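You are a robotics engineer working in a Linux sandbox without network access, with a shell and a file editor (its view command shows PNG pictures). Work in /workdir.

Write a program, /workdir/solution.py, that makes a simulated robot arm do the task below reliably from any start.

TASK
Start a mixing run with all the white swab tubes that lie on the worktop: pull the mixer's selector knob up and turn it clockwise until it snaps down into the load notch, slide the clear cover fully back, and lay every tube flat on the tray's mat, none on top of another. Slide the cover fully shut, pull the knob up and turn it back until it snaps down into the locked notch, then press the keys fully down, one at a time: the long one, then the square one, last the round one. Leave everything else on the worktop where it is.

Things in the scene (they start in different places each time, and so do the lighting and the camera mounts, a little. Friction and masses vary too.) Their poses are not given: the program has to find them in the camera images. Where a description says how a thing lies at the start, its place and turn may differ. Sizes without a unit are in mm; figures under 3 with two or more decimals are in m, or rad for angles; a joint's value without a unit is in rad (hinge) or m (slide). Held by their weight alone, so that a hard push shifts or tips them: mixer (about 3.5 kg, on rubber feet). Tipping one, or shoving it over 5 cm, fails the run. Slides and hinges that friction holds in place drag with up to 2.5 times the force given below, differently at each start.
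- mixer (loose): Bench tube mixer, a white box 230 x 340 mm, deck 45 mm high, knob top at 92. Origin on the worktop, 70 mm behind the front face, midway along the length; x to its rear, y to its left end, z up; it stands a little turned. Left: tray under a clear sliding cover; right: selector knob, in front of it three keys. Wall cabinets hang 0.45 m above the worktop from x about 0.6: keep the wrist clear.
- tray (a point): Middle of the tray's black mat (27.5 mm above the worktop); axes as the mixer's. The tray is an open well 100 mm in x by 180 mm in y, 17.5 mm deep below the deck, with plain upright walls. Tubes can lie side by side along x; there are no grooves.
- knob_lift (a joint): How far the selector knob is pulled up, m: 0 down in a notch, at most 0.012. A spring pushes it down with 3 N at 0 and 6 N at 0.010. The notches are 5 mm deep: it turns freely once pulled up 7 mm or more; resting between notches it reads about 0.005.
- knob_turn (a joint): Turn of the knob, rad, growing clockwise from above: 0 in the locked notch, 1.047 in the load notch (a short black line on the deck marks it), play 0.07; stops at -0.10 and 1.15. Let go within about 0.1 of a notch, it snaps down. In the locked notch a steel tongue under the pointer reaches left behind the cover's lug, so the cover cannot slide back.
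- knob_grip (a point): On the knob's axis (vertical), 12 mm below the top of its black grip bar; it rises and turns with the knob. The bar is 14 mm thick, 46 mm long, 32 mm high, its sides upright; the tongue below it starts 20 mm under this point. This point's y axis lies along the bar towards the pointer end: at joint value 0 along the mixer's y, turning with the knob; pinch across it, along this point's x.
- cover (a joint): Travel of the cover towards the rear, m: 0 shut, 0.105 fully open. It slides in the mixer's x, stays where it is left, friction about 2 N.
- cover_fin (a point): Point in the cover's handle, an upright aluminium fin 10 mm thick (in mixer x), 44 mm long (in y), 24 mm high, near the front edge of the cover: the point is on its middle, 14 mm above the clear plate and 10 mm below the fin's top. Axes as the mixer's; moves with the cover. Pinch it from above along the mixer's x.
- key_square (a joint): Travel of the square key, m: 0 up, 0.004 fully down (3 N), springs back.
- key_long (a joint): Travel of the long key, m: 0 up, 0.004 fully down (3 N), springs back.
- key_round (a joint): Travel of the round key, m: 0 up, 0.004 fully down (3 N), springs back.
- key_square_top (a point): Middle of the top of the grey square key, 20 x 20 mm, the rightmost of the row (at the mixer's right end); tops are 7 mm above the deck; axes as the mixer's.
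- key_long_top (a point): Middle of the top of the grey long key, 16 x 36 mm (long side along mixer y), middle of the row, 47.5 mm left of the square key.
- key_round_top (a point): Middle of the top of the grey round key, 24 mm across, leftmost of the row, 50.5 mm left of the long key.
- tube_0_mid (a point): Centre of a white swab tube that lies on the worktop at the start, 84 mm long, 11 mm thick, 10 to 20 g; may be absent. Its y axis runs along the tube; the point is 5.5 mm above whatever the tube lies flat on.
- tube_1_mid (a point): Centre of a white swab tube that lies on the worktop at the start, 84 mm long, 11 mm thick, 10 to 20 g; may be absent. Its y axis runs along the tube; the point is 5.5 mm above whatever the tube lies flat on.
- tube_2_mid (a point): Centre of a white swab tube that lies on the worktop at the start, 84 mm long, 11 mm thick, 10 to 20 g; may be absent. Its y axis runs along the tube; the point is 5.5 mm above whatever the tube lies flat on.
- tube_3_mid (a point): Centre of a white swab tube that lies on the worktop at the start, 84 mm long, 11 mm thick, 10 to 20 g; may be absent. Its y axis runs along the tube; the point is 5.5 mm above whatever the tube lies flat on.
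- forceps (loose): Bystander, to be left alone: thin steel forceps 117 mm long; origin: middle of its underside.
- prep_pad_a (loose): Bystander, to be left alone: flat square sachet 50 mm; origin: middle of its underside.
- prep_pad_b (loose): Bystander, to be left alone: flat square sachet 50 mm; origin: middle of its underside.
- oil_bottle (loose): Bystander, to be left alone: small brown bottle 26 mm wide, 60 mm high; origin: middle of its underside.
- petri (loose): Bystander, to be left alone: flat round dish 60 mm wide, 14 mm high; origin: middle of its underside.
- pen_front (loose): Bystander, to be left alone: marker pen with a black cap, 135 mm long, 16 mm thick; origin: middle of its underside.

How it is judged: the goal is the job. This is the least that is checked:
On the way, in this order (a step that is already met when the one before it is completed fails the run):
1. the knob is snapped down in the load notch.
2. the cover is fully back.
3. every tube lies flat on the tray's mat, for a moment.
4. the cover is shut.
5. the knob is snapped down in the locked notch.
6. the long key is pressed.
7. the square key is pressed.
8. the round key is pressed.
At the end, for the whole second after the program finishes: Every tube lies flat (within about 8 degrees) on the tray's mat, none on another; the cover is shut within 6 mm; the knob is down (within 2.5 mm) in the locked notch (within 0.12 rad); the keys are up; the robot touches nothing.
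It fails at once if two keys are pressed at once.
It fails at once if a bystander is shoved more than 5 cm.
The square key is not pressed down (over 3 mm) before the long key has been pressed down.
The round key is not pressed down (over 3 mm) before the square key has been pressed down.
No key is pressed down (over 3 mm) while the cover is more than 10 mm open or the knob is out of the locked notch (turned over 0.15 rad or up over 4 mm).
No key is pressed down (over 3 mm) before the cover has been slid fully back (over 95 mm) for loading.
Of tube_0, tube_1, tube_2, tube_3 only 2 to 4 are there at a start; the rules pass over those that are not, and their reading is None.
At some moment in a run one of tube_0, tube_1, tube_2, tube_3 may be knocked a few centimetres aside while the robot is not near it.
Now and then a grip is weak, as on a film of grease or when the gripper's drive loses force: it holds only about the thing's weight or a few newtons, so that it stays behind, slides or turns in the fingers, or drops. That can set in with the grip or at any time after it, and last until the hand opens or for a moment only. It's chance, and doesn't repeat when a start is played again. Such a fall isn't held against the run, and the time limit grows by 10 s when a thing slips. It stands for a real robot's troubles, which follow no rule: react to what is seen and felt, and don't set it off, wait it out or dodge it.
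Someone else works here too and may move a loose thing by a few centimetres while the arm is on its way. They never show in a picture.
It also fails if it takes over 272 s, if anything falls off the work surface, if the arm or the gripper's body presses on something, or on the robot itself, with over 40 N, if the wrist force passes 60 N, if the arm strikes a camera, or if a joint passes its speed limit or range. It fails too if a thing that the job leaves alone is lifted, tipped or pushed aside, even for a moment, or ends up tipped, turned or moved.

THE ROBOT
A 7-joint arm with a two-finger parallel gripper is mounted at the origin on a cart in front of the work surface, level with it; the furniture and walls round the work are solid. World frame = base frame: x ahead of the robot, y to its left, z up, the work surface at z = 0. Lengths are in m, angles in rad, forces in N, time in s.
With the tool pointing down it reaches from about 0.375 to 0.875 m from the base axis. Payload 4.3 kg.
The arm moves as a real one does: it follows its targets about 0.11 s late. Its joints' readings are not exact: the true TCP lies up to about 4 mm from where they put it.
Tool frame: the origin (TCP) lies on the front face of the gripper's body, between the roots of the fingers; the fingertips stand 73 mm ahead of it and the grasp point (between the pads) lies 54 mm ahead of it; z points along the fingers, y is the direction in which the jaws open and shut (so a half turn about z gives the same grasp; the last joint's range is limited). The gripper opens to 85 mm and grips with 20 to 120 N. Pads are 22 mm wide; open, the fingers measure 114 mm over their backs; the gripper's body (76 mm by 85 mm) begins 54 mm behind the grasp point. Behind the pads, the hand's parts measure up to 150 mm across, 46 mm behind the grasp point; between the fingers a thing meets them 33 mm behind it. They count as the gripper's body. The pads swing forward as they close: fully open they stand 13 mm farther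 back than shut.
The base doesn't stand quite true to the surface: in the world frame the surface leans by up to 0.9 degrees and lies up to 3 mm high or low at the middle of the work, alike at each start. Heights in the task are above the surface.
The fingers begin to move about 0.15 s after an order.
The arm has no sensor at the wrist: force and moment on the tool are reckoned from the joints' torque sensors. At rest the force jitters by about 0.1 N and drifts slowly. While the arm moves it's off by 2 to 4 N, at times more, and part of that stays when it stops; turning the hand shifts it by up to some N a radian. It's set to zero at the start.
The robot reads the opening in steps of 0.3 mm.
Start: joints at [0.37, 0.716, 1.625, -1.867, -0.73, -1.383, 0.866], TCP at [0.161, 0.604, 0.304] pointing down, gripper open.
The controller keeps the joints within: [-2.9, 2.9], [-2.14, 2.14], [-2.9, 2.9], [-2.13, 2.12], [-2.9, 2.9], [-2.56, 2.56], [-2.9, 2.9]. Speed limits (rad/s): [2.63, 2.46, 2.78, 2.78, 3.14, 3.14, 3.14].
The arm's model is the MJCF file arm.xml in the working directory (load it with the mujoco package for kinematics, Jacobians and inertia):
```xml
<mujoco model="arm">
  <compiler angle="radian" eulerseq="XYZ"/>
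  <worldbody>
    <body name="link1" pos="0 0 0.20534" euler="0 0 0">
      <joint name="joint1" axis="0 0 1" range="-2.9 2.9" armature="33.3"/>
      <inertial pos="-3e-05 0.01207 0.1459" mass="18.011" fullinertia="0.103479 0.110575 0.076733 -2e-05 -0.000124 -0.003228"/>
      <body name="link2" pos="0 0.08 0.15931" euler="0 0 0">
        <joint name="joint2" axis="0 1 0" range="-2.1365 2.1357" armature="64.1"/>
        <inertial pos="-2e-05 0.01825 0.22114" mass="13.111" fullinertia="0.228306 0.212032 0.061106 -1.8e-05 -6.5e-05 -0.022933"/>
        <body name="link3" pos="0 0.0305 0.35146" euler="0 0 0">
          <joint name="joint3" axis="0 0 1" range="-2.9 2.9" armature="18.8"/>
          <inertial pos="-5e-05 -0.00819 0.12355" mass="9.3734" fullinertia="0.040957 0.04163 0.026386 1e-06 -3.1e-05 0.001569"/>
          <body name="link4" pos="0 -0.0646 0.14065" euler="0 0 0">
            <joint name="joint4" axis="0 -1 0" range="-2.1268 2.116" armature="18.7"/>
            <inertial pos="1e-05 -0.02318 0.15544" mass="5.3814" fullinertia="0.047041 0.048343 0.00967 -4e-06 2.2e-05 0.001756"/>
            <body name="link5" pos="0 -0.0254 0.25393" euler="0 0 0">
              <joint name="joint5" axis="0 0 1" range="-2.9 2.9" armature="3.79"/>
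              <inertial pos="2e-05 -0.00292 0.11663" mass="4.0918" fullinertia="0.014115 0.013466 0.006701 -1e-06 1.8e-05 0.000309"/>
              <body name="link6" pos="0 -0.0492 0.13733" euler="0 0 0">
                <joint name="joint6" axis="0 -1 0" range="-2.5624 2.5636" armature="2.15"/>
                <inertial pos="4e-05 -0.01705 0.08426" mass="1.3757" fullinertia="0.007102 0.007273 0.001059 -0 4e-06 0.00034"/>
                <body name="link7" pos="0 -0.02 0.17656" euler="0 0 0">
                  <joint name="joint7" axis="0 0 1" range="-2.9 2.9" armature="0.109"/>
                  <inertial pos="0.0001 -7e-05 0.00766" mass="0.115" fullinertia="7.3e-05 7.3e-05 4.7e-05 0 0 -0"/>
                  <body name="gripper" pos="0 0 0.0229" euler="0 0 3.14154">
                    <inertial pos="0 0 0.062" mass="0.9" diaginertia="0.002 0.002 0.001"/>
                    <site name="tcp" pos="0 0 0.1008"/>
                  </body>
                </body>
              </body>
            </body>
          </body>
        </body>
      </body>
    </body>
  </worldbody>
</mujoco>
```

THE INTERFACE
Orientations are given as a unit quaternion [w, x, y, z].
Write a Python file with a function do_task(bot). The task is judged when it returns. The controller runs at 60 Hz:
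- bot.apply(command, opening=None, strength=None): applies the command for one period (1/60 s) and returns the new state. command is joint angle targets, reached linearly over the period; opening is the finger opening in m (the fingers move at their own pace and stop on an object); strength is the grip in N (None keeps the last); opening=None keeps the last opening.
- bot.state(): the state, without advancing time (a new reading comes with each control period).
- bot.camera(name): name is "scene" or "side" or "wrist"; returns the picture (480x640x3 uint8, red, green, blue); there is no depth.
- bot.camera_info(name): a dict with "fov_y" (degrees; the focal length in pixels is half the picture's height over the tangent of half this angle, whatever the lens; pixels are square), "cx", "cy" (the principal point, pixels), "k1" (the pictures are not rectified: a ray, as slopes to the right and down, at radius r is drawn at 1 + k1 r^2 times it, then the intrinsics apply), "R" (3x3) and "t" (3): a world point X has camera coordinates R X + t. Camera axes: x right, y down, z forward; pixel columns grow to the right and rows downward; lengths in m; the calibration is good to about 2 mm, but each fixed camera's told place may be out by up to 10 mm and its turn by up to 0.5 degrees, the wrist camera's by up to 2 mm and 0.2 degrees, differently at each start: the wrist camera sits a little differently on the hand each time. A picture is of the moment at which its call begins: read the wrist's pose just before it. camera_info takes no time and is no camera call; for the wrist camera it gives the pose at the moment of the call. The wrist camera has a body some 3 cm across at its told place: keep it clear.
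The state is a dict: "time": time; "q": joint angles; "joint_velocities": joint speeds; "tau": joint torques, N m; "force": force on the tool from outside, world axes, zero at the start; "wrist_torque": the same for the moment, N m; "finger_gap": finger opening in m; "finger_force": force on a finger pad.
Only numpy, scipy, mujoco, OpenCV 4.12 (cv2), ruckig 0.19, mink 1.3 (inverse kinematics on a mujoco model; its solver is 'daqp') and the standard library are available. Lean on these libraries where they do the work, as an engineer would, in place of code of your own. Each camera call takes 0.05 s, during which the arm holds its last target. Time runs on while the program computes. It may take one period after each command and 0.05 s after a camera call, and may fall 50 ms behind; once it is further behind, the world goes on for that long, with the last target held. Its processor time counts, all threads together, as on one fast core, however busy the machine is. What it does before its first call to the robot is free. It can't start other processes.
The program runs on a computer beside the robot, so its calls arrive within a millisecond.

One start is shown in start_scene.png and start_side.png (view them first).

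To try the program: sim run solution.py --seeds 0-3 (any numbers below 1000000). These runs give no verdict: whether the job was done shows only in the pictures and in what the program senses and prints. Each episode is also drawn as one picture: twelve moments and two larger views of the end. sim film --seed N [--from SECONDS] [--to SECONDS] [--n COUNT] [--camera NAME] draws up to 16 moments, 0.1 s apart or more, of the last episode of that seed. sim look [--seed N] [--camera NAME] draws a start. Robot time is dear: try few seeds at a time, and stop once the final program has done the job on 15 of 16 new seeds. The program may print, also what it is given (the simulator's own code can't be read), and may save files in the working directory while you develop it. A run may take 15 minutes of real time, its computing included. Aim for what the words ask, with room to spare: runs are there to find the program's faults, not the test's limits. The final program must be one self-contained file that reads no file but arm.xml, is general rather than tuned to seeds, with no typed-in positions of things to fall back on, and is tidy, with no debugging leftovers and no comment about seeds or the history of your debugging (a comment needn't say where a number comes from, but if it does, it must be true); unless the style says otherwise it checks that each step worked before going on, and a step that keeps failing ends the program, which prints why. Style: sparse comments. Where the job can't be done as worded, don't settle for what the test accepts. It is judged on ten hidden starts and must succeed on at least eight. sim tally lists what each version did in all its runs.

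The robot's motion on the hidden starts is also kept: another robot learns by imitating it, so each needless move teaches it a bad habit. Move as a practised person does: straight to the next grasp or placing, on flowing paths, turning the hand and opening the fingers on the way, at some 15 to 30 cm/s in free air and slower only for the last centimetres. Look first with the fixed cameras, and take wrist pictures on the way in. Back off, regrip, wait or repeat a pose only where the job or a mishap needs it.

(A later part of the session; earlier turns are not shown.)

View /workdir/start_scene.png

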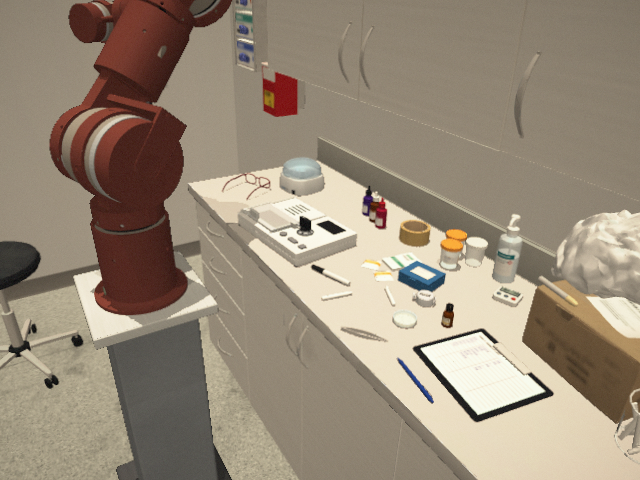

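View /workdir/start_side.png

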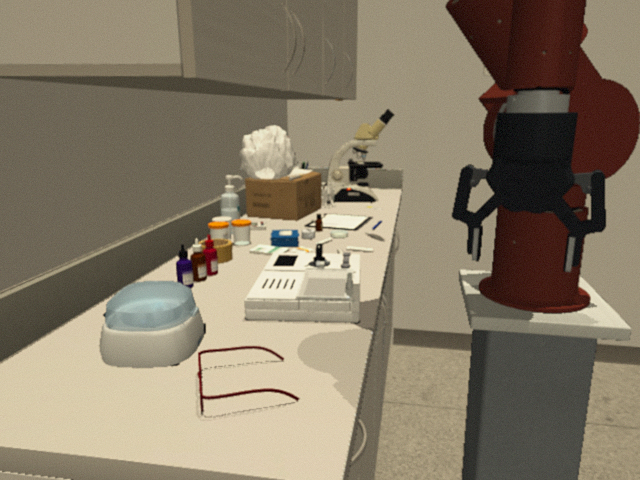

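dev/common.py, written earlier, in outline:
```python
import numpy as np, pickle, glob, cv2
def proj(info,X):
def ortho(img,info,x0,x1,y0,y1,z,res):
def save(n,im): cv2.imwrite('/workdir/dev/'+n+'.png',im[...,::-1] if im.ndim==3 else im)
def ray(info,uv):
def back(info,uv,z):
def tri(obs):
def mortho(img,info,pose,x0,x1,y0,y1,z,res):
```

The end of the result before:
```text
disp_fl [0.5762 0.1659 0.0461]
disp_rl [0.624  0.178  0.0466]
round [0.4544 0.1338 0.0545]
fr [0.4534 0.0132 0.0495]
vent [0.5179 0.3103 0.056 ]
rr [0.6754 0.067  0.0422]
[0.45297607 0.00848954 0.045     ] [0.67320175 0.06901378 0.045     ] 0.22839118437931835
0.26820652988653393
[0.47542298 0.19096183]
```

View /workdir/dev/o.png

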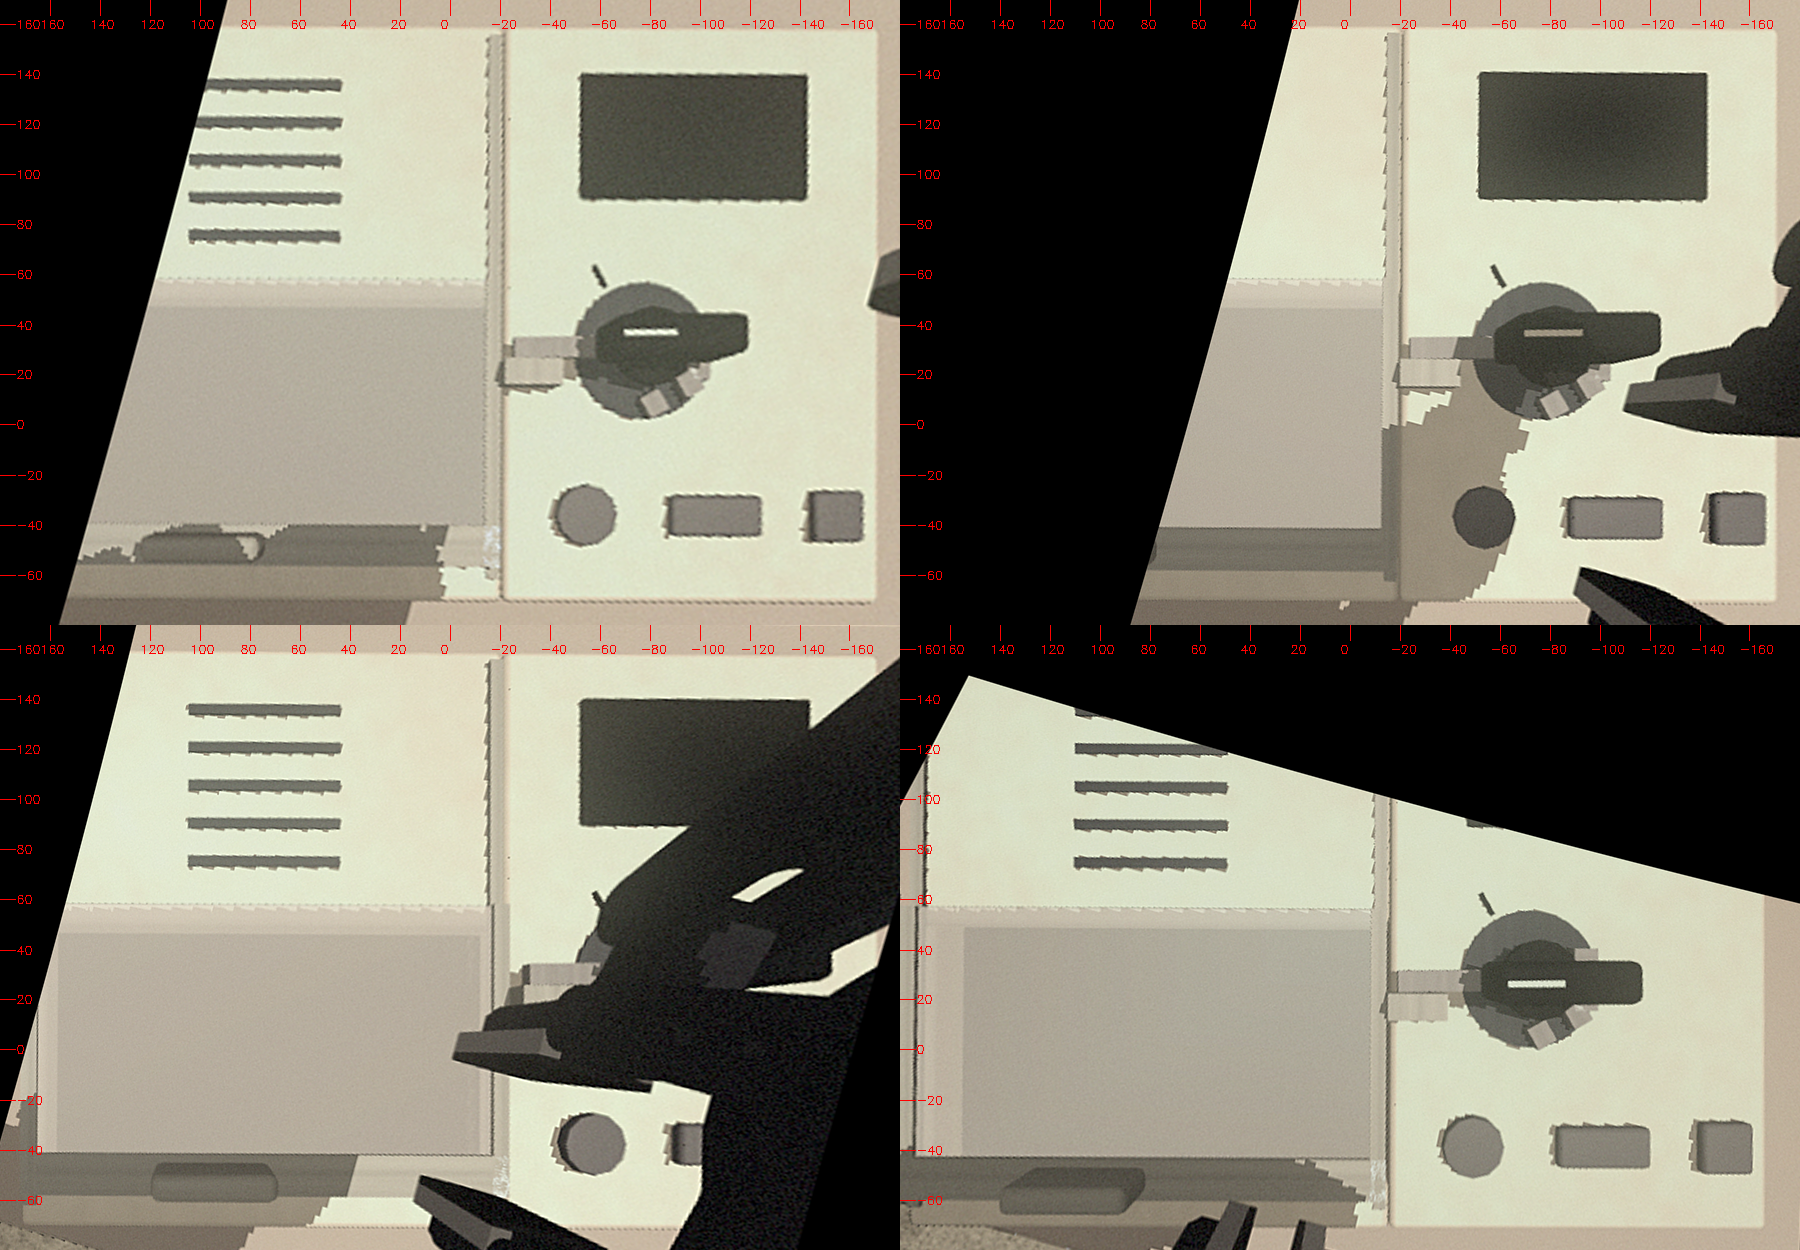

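```bash
cd /workdir/dev && cat > e.py <<'E'
from common import *
D=[pickle.load(open(f,'rb')) for f in sorted(glob.glob('start_*.pkl'))]
W=P1()
g=lambda im:(255*(im/255.)**.5).astype(np.uint8)
a=cv2.resize(g(W[2][0]['img'][280:480,80:560]),None,fx=4,fy=4,interpolation=cv2.INTER_NEAREST)
b=cv2.resize(g(W[2][7]['img'][280:480,80:560]),None,fx=4,fy=4,interpolation=cv2.INTER_NEAREST)
c=np.hstack([cv2.resize(g(d['wrist'][295:395,170:230]),None,fx=4,fy=4,interpolation=cv2.INTER_NEAREST) for d in D])
save('o',np.vstack([a,b,c]))
print([s['s']['finger_gap'] for s in W[2]])
E
python e.py
```

View /workdir/dev/o.png

```text
[0.08533, 0.08533, 0.08533, 0.039928000000000005, 0.029946, 0.010626, 0.029946, 0.029946, 0.0]
```

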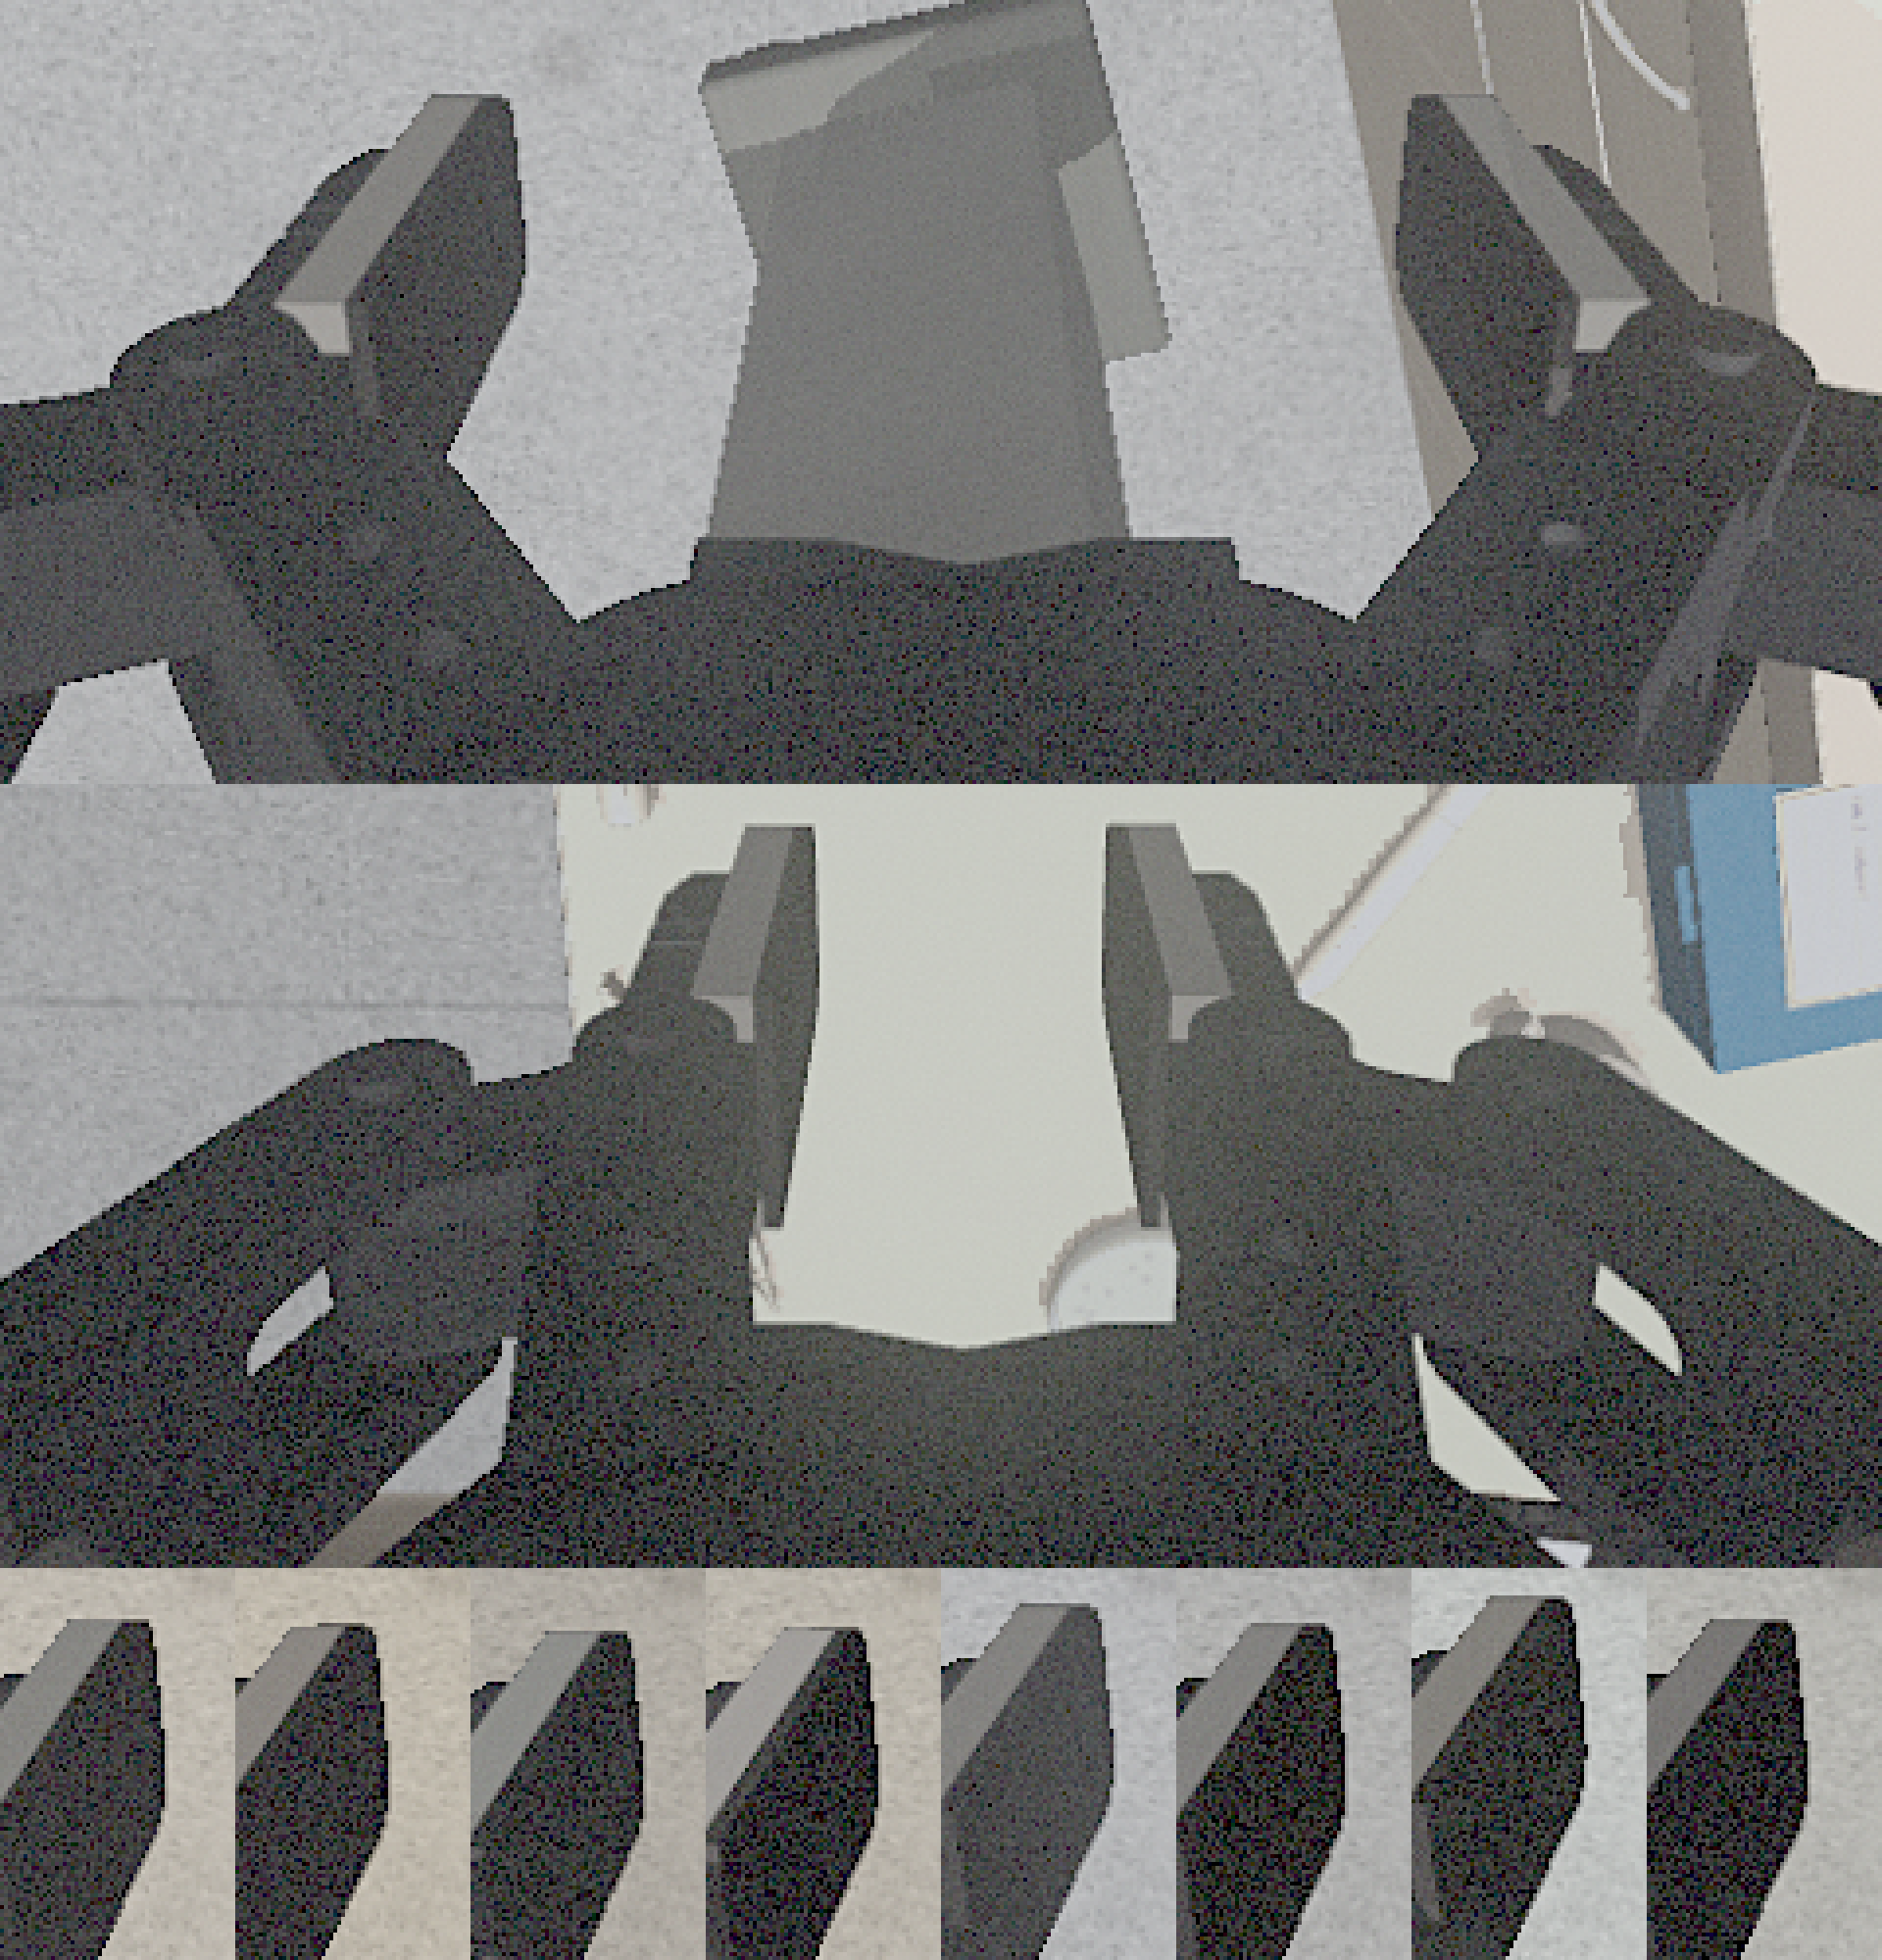

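```bash
cd /workdir/dev && cat > f.py <<'E'
import numpy as np, mujoco
from scipy.optimize import least_squares
from scipy.spatial.transform import Rotation as Rot
m=mujoco.MjModel.from_xml_path('../arm.xml');d=mujoco.MjData(m)
def ik(p,yaw,q3,q0):
    R=Rot.from_euler('z',yaw).as_matrix()@np.diag([1,-1,-1.])
    def f(x):
        d.qpos[:]=np.insert(x,2,q3);mujoco.mj_kinematics(m,d)
        return np.r_[d.site_xpos[0]-p-[0,0,.073],Rot.from_matrix(d.site_xmat[0].reshape(3,3)@R.T).as_rotvec()]
    r=least_squares(f,q0);f(r.x);return r.x,r.cost
for p in [(.37,.02,.05),(.40,-.05,0),(.40,.05,.03),(.55,.1,.06),(.55,-.45,0),(.45,.15,.2),(.161,.604,.23)]:
    print(p);q=np.array([0,.7,-1.9,0,-.6,-1.5])
    for q3 in (0,.3,.6,.9,1.2,1.6):
        q,c=ik(np.array(p),1.57,q3,q);print('  ',q3,q.round(2),'%.0e'%c,'elbow',d.xpos[4].round(2),'w',d.xpos[6].round(2),'axis',d.xmat[6].reshape(3,3)[:,1].round(2))
E
python f.py
```

```text
(0.37, 0.02, 0.05)
   0 [ 0.19  0.51 -2.3  -0.   -0.33 -1.38] 4e-23 elbow [0.23 0.09 0.79] w [0.37 0.04 0.42] axis [-0.18  0.98 -0.  ]
   0.3 [-0.07  0.44 -2.45 -0.45 -0.3  -0.94] 6e-21 elbow [0.23 0.03 0.8 ] w [0.36 0.04 0.42] axis [-0.59  0.81 -0.  ]
   0.6 [-0.34  0.42 -2.56 -0.8  -0.32 -0.58] 3e-23 elbow [ 0.24 -0.02  0.8 ] w [0.35 0.03 0.42] axis [-0.84  0.55 -0.  ]
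   0.9 [-0.57  0.42 -2.64 -0.99 -0.4  -0.34] 6e-25 elbow [ 0.25 -0.08  0.79] w [0.35 0.03 0.42] axis [-0.94  0.34  0.  ]
   1.2 [-0.78  0.47 -2.7  -1.06 -0.5  -0.19] 1e-26 elbow [ 0.26 -0.13  0.78] w [0.35 0.02 0.42] axis [-0.98  0.19  0.  ]
   1.6 [-0.99  0.61 -2.74 -1.04 -0.72 -0.04] 2e-22 elbow [ 0.28 -0.22  0.73] w [0.35 0.02 0.42] axis [-1.    0.04  0.  ]
(0.4, -0.05, 0)
   0 [-0.    0.66 -2.23  0.   -0.25 -1.57] 9e-26 elbow [0.3  0.04 0.75] w [ 0.4  -0.03  0.37] axis [0. 1. 0.]
   0.3 [-0.3   0.6  -2.43 -0.91 -0.21 -0.72] 1e-27 elbow [ 0.29 -0.04  0.76] w [ 0.38 -0.04  0.37] axis [-0.75  0.66 -0.  ]
   0.6 [-0.58  0.6  -2.52 -1.27 -0.34 -0.38] 3e-23 elbow [ 0.29 -0.12  0.75] w [ 0.38 -0.04  0.37] axis [-0.93  0.37 -0.  ]
   0.9 [-0.8   0.64 -2.58 -1.35 -0.5  -0.26] 1e-24 elbow [ 0.28 -0.19  0.73] w [ 0.38 -0.04  0.37] axis [-0.97  0.26  0.  ]
   1.2 [-0.98  0.74 -2.63 -1.34 -0.7  -0.2 ] 1e-25 elbow [ 0.28 -0.26  0.69] w [ 0.38 -0.05  0.37] axis [-0.98  0.2   0.  ]
   1.6 [-1.17  0.98 -2.67 -1.26 -1.07 -0.14] 2e-20 elbow [ 0.28 -0.37  0.58] w [ 0.38 -0.05  0.37] axis [-0.99  0.14  0.  ]
(0.4, 0.05, 0.03)
   0 [ 0.25  0.59 -2.22 -0.   -0.33 -1.32] 1e-22 elbow [0.25 0.11 0.77] w [0.4  0.07 0.4 ] axis [-0.24  0.97 -0.  ]
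   0.3 [-0.01  0.52 -2.38 -0.53 -0.3  -0.81] 1e-18 elbow [0.26 0.05 0.78] w [0.39 0.06 0.4 ] axis [-0.69  0.72 -0.  ]
   0.6 [-0.28  0.51 -2.5  -0.92 -0.35 -0.42] 3e-20 elbow [ 0.28 -0.02  0.78] w [0.38 0.06 0.4 ] axis [-0.91  0.41 -0.  ]
   0.9 [-0.52  0.53 -2.57 -1.1  -0.46 -0.21] 1e-22 elbow [ 0.29 -0.08  0.76] w [0.38 0.05 0.4 ] axis [-0.98  0.21  0.  ]
   1.2 [-0.72  0.6  -2.62 -1.16 -0.61 -0.08] 7e-26 elbow [ 0.3  -0.15  0.74] w [0.38 0.05 0.4 ] axis [-1.    0.08 -0.  ]
   1.6 [-0.92  0.81 -2.67 -1.14 -0.92  0.04] 3e-21 elbow [ 0.33 -0.25  0.66] w [0.38 0.05 0.4 ] axis [-1.   -0.04  0.  ]
(0.55, 0.1, 0.06)
   0 [ 0.27  0.7  -1.78 -0.   -0.66 -1.3 ] 6e-26 elbow [0.29 0.13 0.74] w [0.54 0.12 0.43] axis [-0.26  0.96 -0.  ]
   0.3 [ 0.05  0.63 -1.9  -0.29 -0.65 -1.04] 5e-26 elbow [0.3  0.06 0.75] w [0.54 0.12 0.43] axis [-0.51  0.86 -0.  ]
   0.6 [-0.18  0.61 -2.01 -0.54 -0.68 -0.8 ] 3e-25 elbow [0.32 0.   0.75] w [0.54 0.11 0.43] axis [-0.7   0.72 -0.  ]
   0.9 [-0.4   0.64 -2.1  -0.75 -0.76 -0.58] 9e-25 elbow [ 0.34 -0.07  0.73] w [0.53 0.11 0.43] axis [-0.83  0.55 -0.  ]
   1.2 [-0.6   0.73 -2.17 -0.91 -0.9  -0.4 ] 8e-25 elbow [ 0.36 -0.14  0.69] w [0.53 0.11 0.43] axis [-0.92  0.39  0.  ]
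   1.6 [-0.79  1.   -2.23 -1.09 -1.26 -0.21] 9e-20 elbow [ 0.4  -0.24  0.58] w [0.53 0.1  0.43] axis [-0.98  0.21  0.  ]
(0.55, -0.45, 0)
   0 [-0.62  1.   -1.29 -0.   -0.85 -2.19] 1e-23 elbow [ 0.36 -0.2   0.63] w [ 0.56 -0.43  0.37] axis [ 0.58  0.82 -0.  ]
   0.3 [-0.79  0.94 -1.42 -0.33 -0.84 -1.96] 3e-25 elbow [ 0.32 -0.26  0.64] w [ 0.56 -0.43  0.37] axis [ 0.38  0.93 -0.  ]
   0.6 [-0.99  0.92 -1.54 -0.62 -0.88 -1.74] 6e-25 elbow [ 0.28 -0.31  0.63] w [ 0.55 -0.43  0.37] axis [ 0.16  0.99 -0.  ]
   0.9 [-1.18  0.96 -1.64 -0.88 -0.99 -1.54] 3e-24 elbow [ 0.23 -0.37  0.6 ] w [ 0.55 -0.43  0.37] axis [-0.03  1.   -0.  ]
   1.2 [-1.35  1.08 -1.71 -1.1  -1.18 -1.4 ] 1e-23 elbow [ 0.19 -0.43  0.54] w [ 0.55 -0.43  0.37] axis [-0.17  0.99  0.  ]
   1.6 [-1.49  1.36 -1.76 -1.36 -1.56 -1.3 ] 1e-18 elbow [ 0.15 -0.48  0.4 ] w [ 0.54 -0.43  0.37] axis [-0.27  0.96  0.  ]
(0.45, 0.15, 0.2)
   0 [ 0.42  0.36 -1.91 -0.   -0.87 -1.15] 6e-18 elbow [0.14 0.11 0.83] w [0.44 0.17 0.57] axis [-0.41  0.91 -0.  ]
   0.3 [ 0.18  0.29 -2.   -0.11 -0.86 -1.02] 5e-27 elbow [0.15 0.08 0.83] w [0.44 0.17 0.57] axis [-0.52  0.85 -0.  ]
   0.6 [-0.06  0.25 -2.09 -0.18 -0.86 -0.92] 4e-27 elbow [0.16 0.05 0.83] w [0.44 0.17 0.57] axis [-0.6  0.8  0. ]
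   0.9 [-0.3   0.22 -2.16 -0.23 -0.86 -0.83] 3e-26 elbow [0.17 0.02 0.83] w [0.44 0.16 0.57] axis [-0.68  0.74 -0.  ]
   1.2 [-0.52  0.21 -2.22 -0.26 -0.86 -0.73] 1e-24 elbow [ 0.19 -0.01  0.83] w [0.44 0.16 0.57] axis [-0.75  0.67 -0.  ]
   1.6 [-0.8   0.26 -2.28 -0.34 -0.9  -0.55] 1e-31 elbow [ 0.21 -0.06  0.82] w [0.43 0.16 0.57] axis [-0.85  0.53  0.  ]
(0.161, 0.604, 0.23)
   0 [ 1.39  0.58 -1.44  0.   -1.12 -0.18] 2e-29 elbow [0.   0.28 0.77] w [0.14 0.61 0.6 ] axis [-0.98  0.18  0.  ]
   0.3 [ 1.19  0.52 -1.54 -0.16 -1.11 -0.04] 5e-27 elbow [0.05 0.26 0.78] w [0.14 0.6  0.6 ] axis [-1.    0.04 -0.  ]
   0.6 [ 0.98  0.49 -1.64 -0.3  -1.11  0.09] 2e-26 elbow [0.1  0.25 0.78] w [0.14 0.6  0.6 ] axis [-1.   -0.09 -0.  ]
   0.9 [ 0.77  0.48 -1.72 -0.41 -1.14  0.22] 1e-25 elbow [0.15 0.24 0.78] w [0.14 0.6  0.6 ] axis [-0.98 -0.22 -0.  ]
   1.2 [ 0.58  0.53 -1.79 -0.53 -1.19  0.37] 1e-24 elbow [0.2  0.24 0.76] w [0.14 0.6  0.6 ] axis [-0.93 -0.36 -0.  ]
   1.6 [ 0.38  0.7  -1.86 -0.72 -1.37  0.59] 3e-19 elbow [0.3  0.24 0.7 ] w [0.14 0.59 0.6 ] axis [-0.83 -0.56  0.  ]
```

```bash
cd /workdir/dev && sed -i 's/(0,.3,.6,.9,1.2,1.6)/(0,-.2,-.4,-.6,-.8,-1.,-1.3)/; s/,(.161,.604,.23)\]/,(.45,0,0),(.35,.2,.05)]/' f.py && python f.py
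```

```text
(0.37, 0.02, 0.05)
   0 [ 0.19  0.51 -2.3  -0.   -0.33 -1.38] 4e-23 elbow [0.23 0.09 0.79] w [0.37 0.04 0.42] axis [-0.18  0.98 -0.  ]
   -0.2 [ 0.34  0.58 -2.21  0.3  -0.38 -1.68] 8e-29 elbow [0.23 0.13 0.78] w [0.37 0.04 0.42] axis [ 0.11  0.99 -0.  ]
   -0.4 [ 0.47  0.66 -2.12  0.57 -0.46 -1.95] 2e-28 elbow [0.23 0.17 0.77] w [0.38 0.04 0.42] axis [ 0.37  0.93 -0.  ]
   -0.6 [ 0.58  0.77 -2.05  0.82 -0.57 -2.18] 1e-27 elbow [0.23 0.22 0.74] w [0.38 0.04 0.42] axis [ 0.57  0.82 -0.  ]
   -0.8 [ 0.67  0.91 -2.    1.04 -0.71 -2.38] 4e-27 elbow [0.24 0.27 0.7 ] w [0.38 0.03 0.42] axis [ 0.72  0.69 -0.  ]
   -1.0 [ 0.73  1.07 -1.97  1.23 -0.9  -2.53] 3e-27 elbow [0.25 0.33 0.65] w [0.39 0.03 0.42] axis [ 0.82  0.57 -0.  ]
   -1.3 [ 0.77  1.37 -1.94  1.48 -1.25 -2.7 ] 6e-23 elbow [0.27 0.39 0.52] w [0.39 0.03 0.42] axis [ 0.9   0.43 -0.  ]
(0.4, -0.05, 0)
   0 [-0.    0.66 -2.23  0.   -0.25 -1.57] 9e-26 elbow [0.3  0.04 0.75] w [ 0.4  -0.03  0.37] axis [0. 1. 0.]
   -0.2 [ 0.14  0.73 -2.11  0.42 -0.33 -1.98] 7e-22 elbow [0.31 0.09 0.74] w [ 0.41 -0.03  0.37] axis [0.4  0.92 0.  ]
   -0.4 [ 0.25  0.82 -2.03  0.73 -0.44 -2.27] 1e-24 elbow [0.32 0.14 0.72] w [ 0.41 -0.03  0.37] axis [ 0.65  0.76 -0.  ]
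   -0.6 [ 0.36  0.92 -1.96  0.98 -0.58 -2.49] 4e-26 elbow [0.33 0.18 0.69] w [ 0.42 -0.04  0.37] axis [ 0.8  0.6 -0. ]
   -0.8 [ 0.45  1.06 -1.92  1.18 -0.74 -2.65] 2e-27 elbow [0.34 0.24 0.65] w [ 0.42 -0.04  0.37] axis [ 0.88  0.47 -0.  ]
   -1.0 [ 0.52  1.22 -1.89  1.36 -0.94 -2.77] 1e-28 elbow [0.35 0.29 0.58] w [ 0.42 -0.04  0.37] axis [ 0.93  0.36 -0.  ]
   -1.3 [ 0.56  1.51 -1.86  1.59 -1.29 -2.87] 8e-25 elbow [0.36 0.34 0.46] w [ 0.42 -0.04  0.37] axis [ 0.96  0.27 -0.  ]
(0.4, 0.05, 0.03)
   0 [ 0.25  0.59 -2.22 -0.   -0.33 -1.32] 1e-22 elbow [0.25 0.11 0.77] w [0.4  0.07 0.4 ] axis [-0.24  0.97 -0.  ]
   -0.2 [ 0.39  0.66 -2.12  0.32 -0.39 -1.64] 9e-27 elbow [0.25 0.15 0.76] w [0.4  0.07 0.4 ] axis [ 0.07  1.   -0.  ]
   -0.4 [ 0.52  0.74 -2.04  0.61 -0.48 -1.91] 3e-27 elbow [0.25 0.2  0.74] w [0.41 0.07 0.4 ] axis [ 0.34  0.94 -0.  ]
   -0.6 [ 0.62  0.85 -1.97  0.86 -0.59 -2.14] 2e-27 elbow [0.25 0.25 0.72] w [0.41 0.07 0.4 ] axis [ 0.54  0.84 -0.  ]
   -0.8 [ 0.71  0.98 -1.92  1.08 -0.75 -2.31] 9e-28 elbow [0.25 0.3  0.68] w [0.41 0.06 0.4 ] axis [ 0.68  0.74 -0.  ]
   -1.0 [ 0.78  1.15 -1.89  1.27 -0.93 -2.45] 2e-28 elbow [0.25 0.35 0.62] w [0.42 0.06 0.4 ] axis [ 0.77  0.63 -0.  ]
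   -1.3 [ 0.81  1.43 -1.86  1.51 -1.27 -2.59] 2e-24 elbow [0.26 0.41 0.49] w [0.42 0.06 0.4 ] axis [ 0.85  0.52 -0.  ]
(0.55, 0.1, 0.06)
   0 [ 0.27  0.7  -1.78 -0.   -0.66 -1.3 ] 6e-26 elbow [0.29 0.13 0.74] w [0.54 0.12 0.43] axis [-0.26  0.96 -0.  ]
   -0.2 [ 0.4   0.76 -1.7   0.21 -0.7  -1.48] 7e-17 elbow [0.29 0.17 0.73] w [0.55 0.12 0.43] axis [-0.09  1.    0.  ]
   -0.4 [ 0.51  0.85 -1.63  0.44 -0.76 -1.66] 5e-17 elbow [0.28 0.22 0.71] w [0.55 0.12 0.43] axis [0.09 1.   0.  ]
   -0.6 [ 0.6   0.95 -1.56  0.66 -0.84 -1.82] 3e-17 elbow [0.28 0.26 0.68] w [0.55 0.12 0.43] axis [ 0.25  0.97 -0.  ]
   -0.8 [ 0.67  1.07 -1.51  0.88 -0.95 -1.97] 2e-17 elbow [0.28 0.31 0.64] w [0.56 0.12 0.43] axis [ 0.39  0.92 -0.  ]
   -1.0 [ 0.72  1.2  -1.47  1.08 -1.09 -2.08] 3e-17 elbow [0.28 0.35 0.59] w [0.56 0.12 0.43] axis [ 0.49  0.87 -0.  ]
   -1.3 [ 0.75  1.41 -1.44  1.37 -1.33 -2.22] 1e-27 elbow [0.29 0.39 0.5 ] w [0.56 0.12 0.43] axis [ 0.6  0.8 -0. ]
(0.55, -0.45, 0)
   0 [-0.62  1.   -1.29 -0.   -0.85 -2.19] 1e-23 elbow [ 0.36 -0.2   0.63] w [ 0.56 -0.43  0.37] axis [ 0.58  0.82 -0.  ]
   -0.2 [-0.52  1.06 -1.21  0.23 -0.89 -2.33] 6e-17 elbow [ 0.39 -0.17  0.61] w [ 0.56 -0.44  0.37] axis [ 0.69  0.72 -0.  ]
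   -0.4 [-0.44  1.14 -1.13  0.45 -0.95 -2.46] 5e-17 elbow [ 0.42 -0.14  0.59] w [ 0.57 -0.44  0.37] axis [ 0.78  0.63 -0.  ]
   -0.6 [-0.38  1.23 -1.07  0.67 -1.02 -2.57] 5e-17 elbow [ 0.44 -0.11  0.56] w [ 0.57 -0.44  0.37] axis [ 0.84  0.54 -0.  ]
   -0.8 [-0.34  1.32 -1.02  0.89 -1.11 -2.66] 5e-17 elbow [ 0.46 -0.09  0.53] w [ 0.57 -0.44  0.37] axis [ 0.89  0.46 -0.  ]
   -1.0 [-0.31  1.42 -0.99  1.1  -1.2  -2.74] 4e-17 elbow [ 0.48 -0.08  0.49] w [ 0.57 -0.44  0.37] axis [ 0.92  0.39 -0.  ]
   -1.3 [-0.31  1.56 -0.96  1.4  -1.36 -2.82] 6e-29 elbow [ 0.5  -0.06  0.43] w [ 0.57 -0.44  0.37] axis [0.95 0.32 0.  ]
(0.45, 0.15, 0.2)
   0 [ 0.42  0.36 -1.91 -0.   -0.87 -1.15] 6e-18 elbow [0.14 0.11 0.83] w [0.44 0.17 0.57] axis [-0.41  0.91 -0.  ]
   -0.2 [ 0.58  0.42 -1.85  0.1  -0.88 -1.24] 8e-17 elbow [0.13 0.14 0.82] w [0.44 0.17 0.57] axis [-0.32  0.95 -0.  ]
   -0.4 [ 0.71  0.49 -1.79  0.24 -0.91 -1.36] 1e-16 elbow [0.13 0.18 0.81] w [0.45 0.17 0.57] axis [-0.21  0.98 -0.  ]
   -0.6 [ 0.83  0.59 -1.73  0.4  -0.95 -1.49] 5e-31 elbow [0.12 0.22 0.79] w [0.45 0.17 0.57] axis [-0.08  1.    0.  ]
   -0.8 [ 0.92  0.71 -1.68  0.58 -1.01 -1.65] 1e-31 elbow [0.12 0.27 0.77] w [0.45 0.17 0.57] axis [ 0.08  1.   -0.  ]
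   -1.0 [ 0.98  0.85 -1.63  0.78 -1.11 -1.81] 4e-18 elbow [0.12 0.32 0.73] w [0.45 0.17 0.57] axis [ 0.23  0.97 -0.  ]
   -1.3 [ 1.    1.09 -1.59  1.08 -1.32 -2.03] 7e-27 elbow [0.14 0.39 0.65] w [0.46 0.17 0.57] axis [ 0.44  0.9  -0.  ]
(0.45, 0, 0)
   0 [ 0.11  0.7  -2.1  -0.   -0.34 -1.46] 3e-30 elbow [0.31 0.08 0.74] w [0.45 0.02 0.37] axis [-0.11  0.99 -0.  ]
   -0.2 [ 0.25  0.77 -2.    0.35 -0.41 -1.79] 2e-25 elbow [0.31 0.13 0.73] w [0.45 0.02 0.37] axis [ 0.22  0.98 -0.  ]
   -0.4 [ 0.37  0.85 -1.91  0.65 -0.51 -2.06] 1e-26 elbow [0.31 0.17 0.71] w [0.46 0.02 0.37] axis [ 0.47  0.88 -0.  ]
   -0.6 [ 0.47  0.96 -1.85  0.9  -0.63 -2.27] 1e-27 elbow [0.31 0.22 0.68] w [0.46 0.02 0.37] axis [ 0.64  0.77 -0.  ]
   -0.8 [ 0.55  1.09 -1.8   1.12 -0.79 -2.43] 1e-28 elbow [0.32 0.27 0.63] w [0.47 0.01 0.37] axis [ 0.75  0.66 -0.  ]
   -1.0 [ 0.62  1.24 -1.77  1.31 -0.97 -2.54] 4e-30 elbow [0.32 0.32 0.57] w [0.47 0.01 0.37] axis [ 0.83  0.56 -0.  ]
   -1.3 [ 0.65  1.51 -1.74  1.56 -1.29 -2.65] 1e-25 elbow [0.33 0.37 0.46] w [0.47 0.01 0.37] axis [ 0.88  0.47 -0.  ]
(0.35, 0.2, 0.05)
   0 [ 0.64  0.54 -2.22  0.   -0.38 -0.93] 4e-23 elbow [0.18 0.19 0.79] w [0.34 0.22 0.42] axis [-0.6  0.8  0. ]
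   -0.2 [ 0.79  0.61 -2.12  0.27 -0.43 -1.2 ] 9e-31 elbow [0.16 0.23 0.78] w [0.34 0.22 0.42] axis [-0.36  0.93  0.  ]
   -0.4 [ 0.92  0.69 -2.04  0.54 -0.51 -1.45] 2e-30 elbow [0.14 0.27 0.76] w [0.35 0.22 0.42] axis [-0.12  0.99 -0.  ]
   -0.6 [ 1.03  0.8  -1.97  0.78 -0.61 -1.67] 7e-29 elbow [0.12 0.31 0.73] w [0.35 0.22 0.42] axis [ 0.1  1.  -0. ]
   -0.8 [ 1.12  0.93 -1.92  1.01 -0.75 -1.86] 2e-28 elbow [0.1  0.36 0.69] w [0.36 0.22 0.42] axis [ 0.28  0.96 -0.  ]
   -1.0 [ 1.18  1.09 -1.89  1.2  -0.93 -2.01] 2e-28 elbow [0.09 0.41 0.64] w [0.36 0.22 0.42] axis [ 0.43  0.9  -0.  ]
   -1.3 [ 1.21  1.38 -1.86  1.46 -1.26 -2.17] 6e-24 elbow [0.08 0.47 0.52] w [0.36 0.22 0.42] axis [ 0.57  0.82 -0.  ]
```

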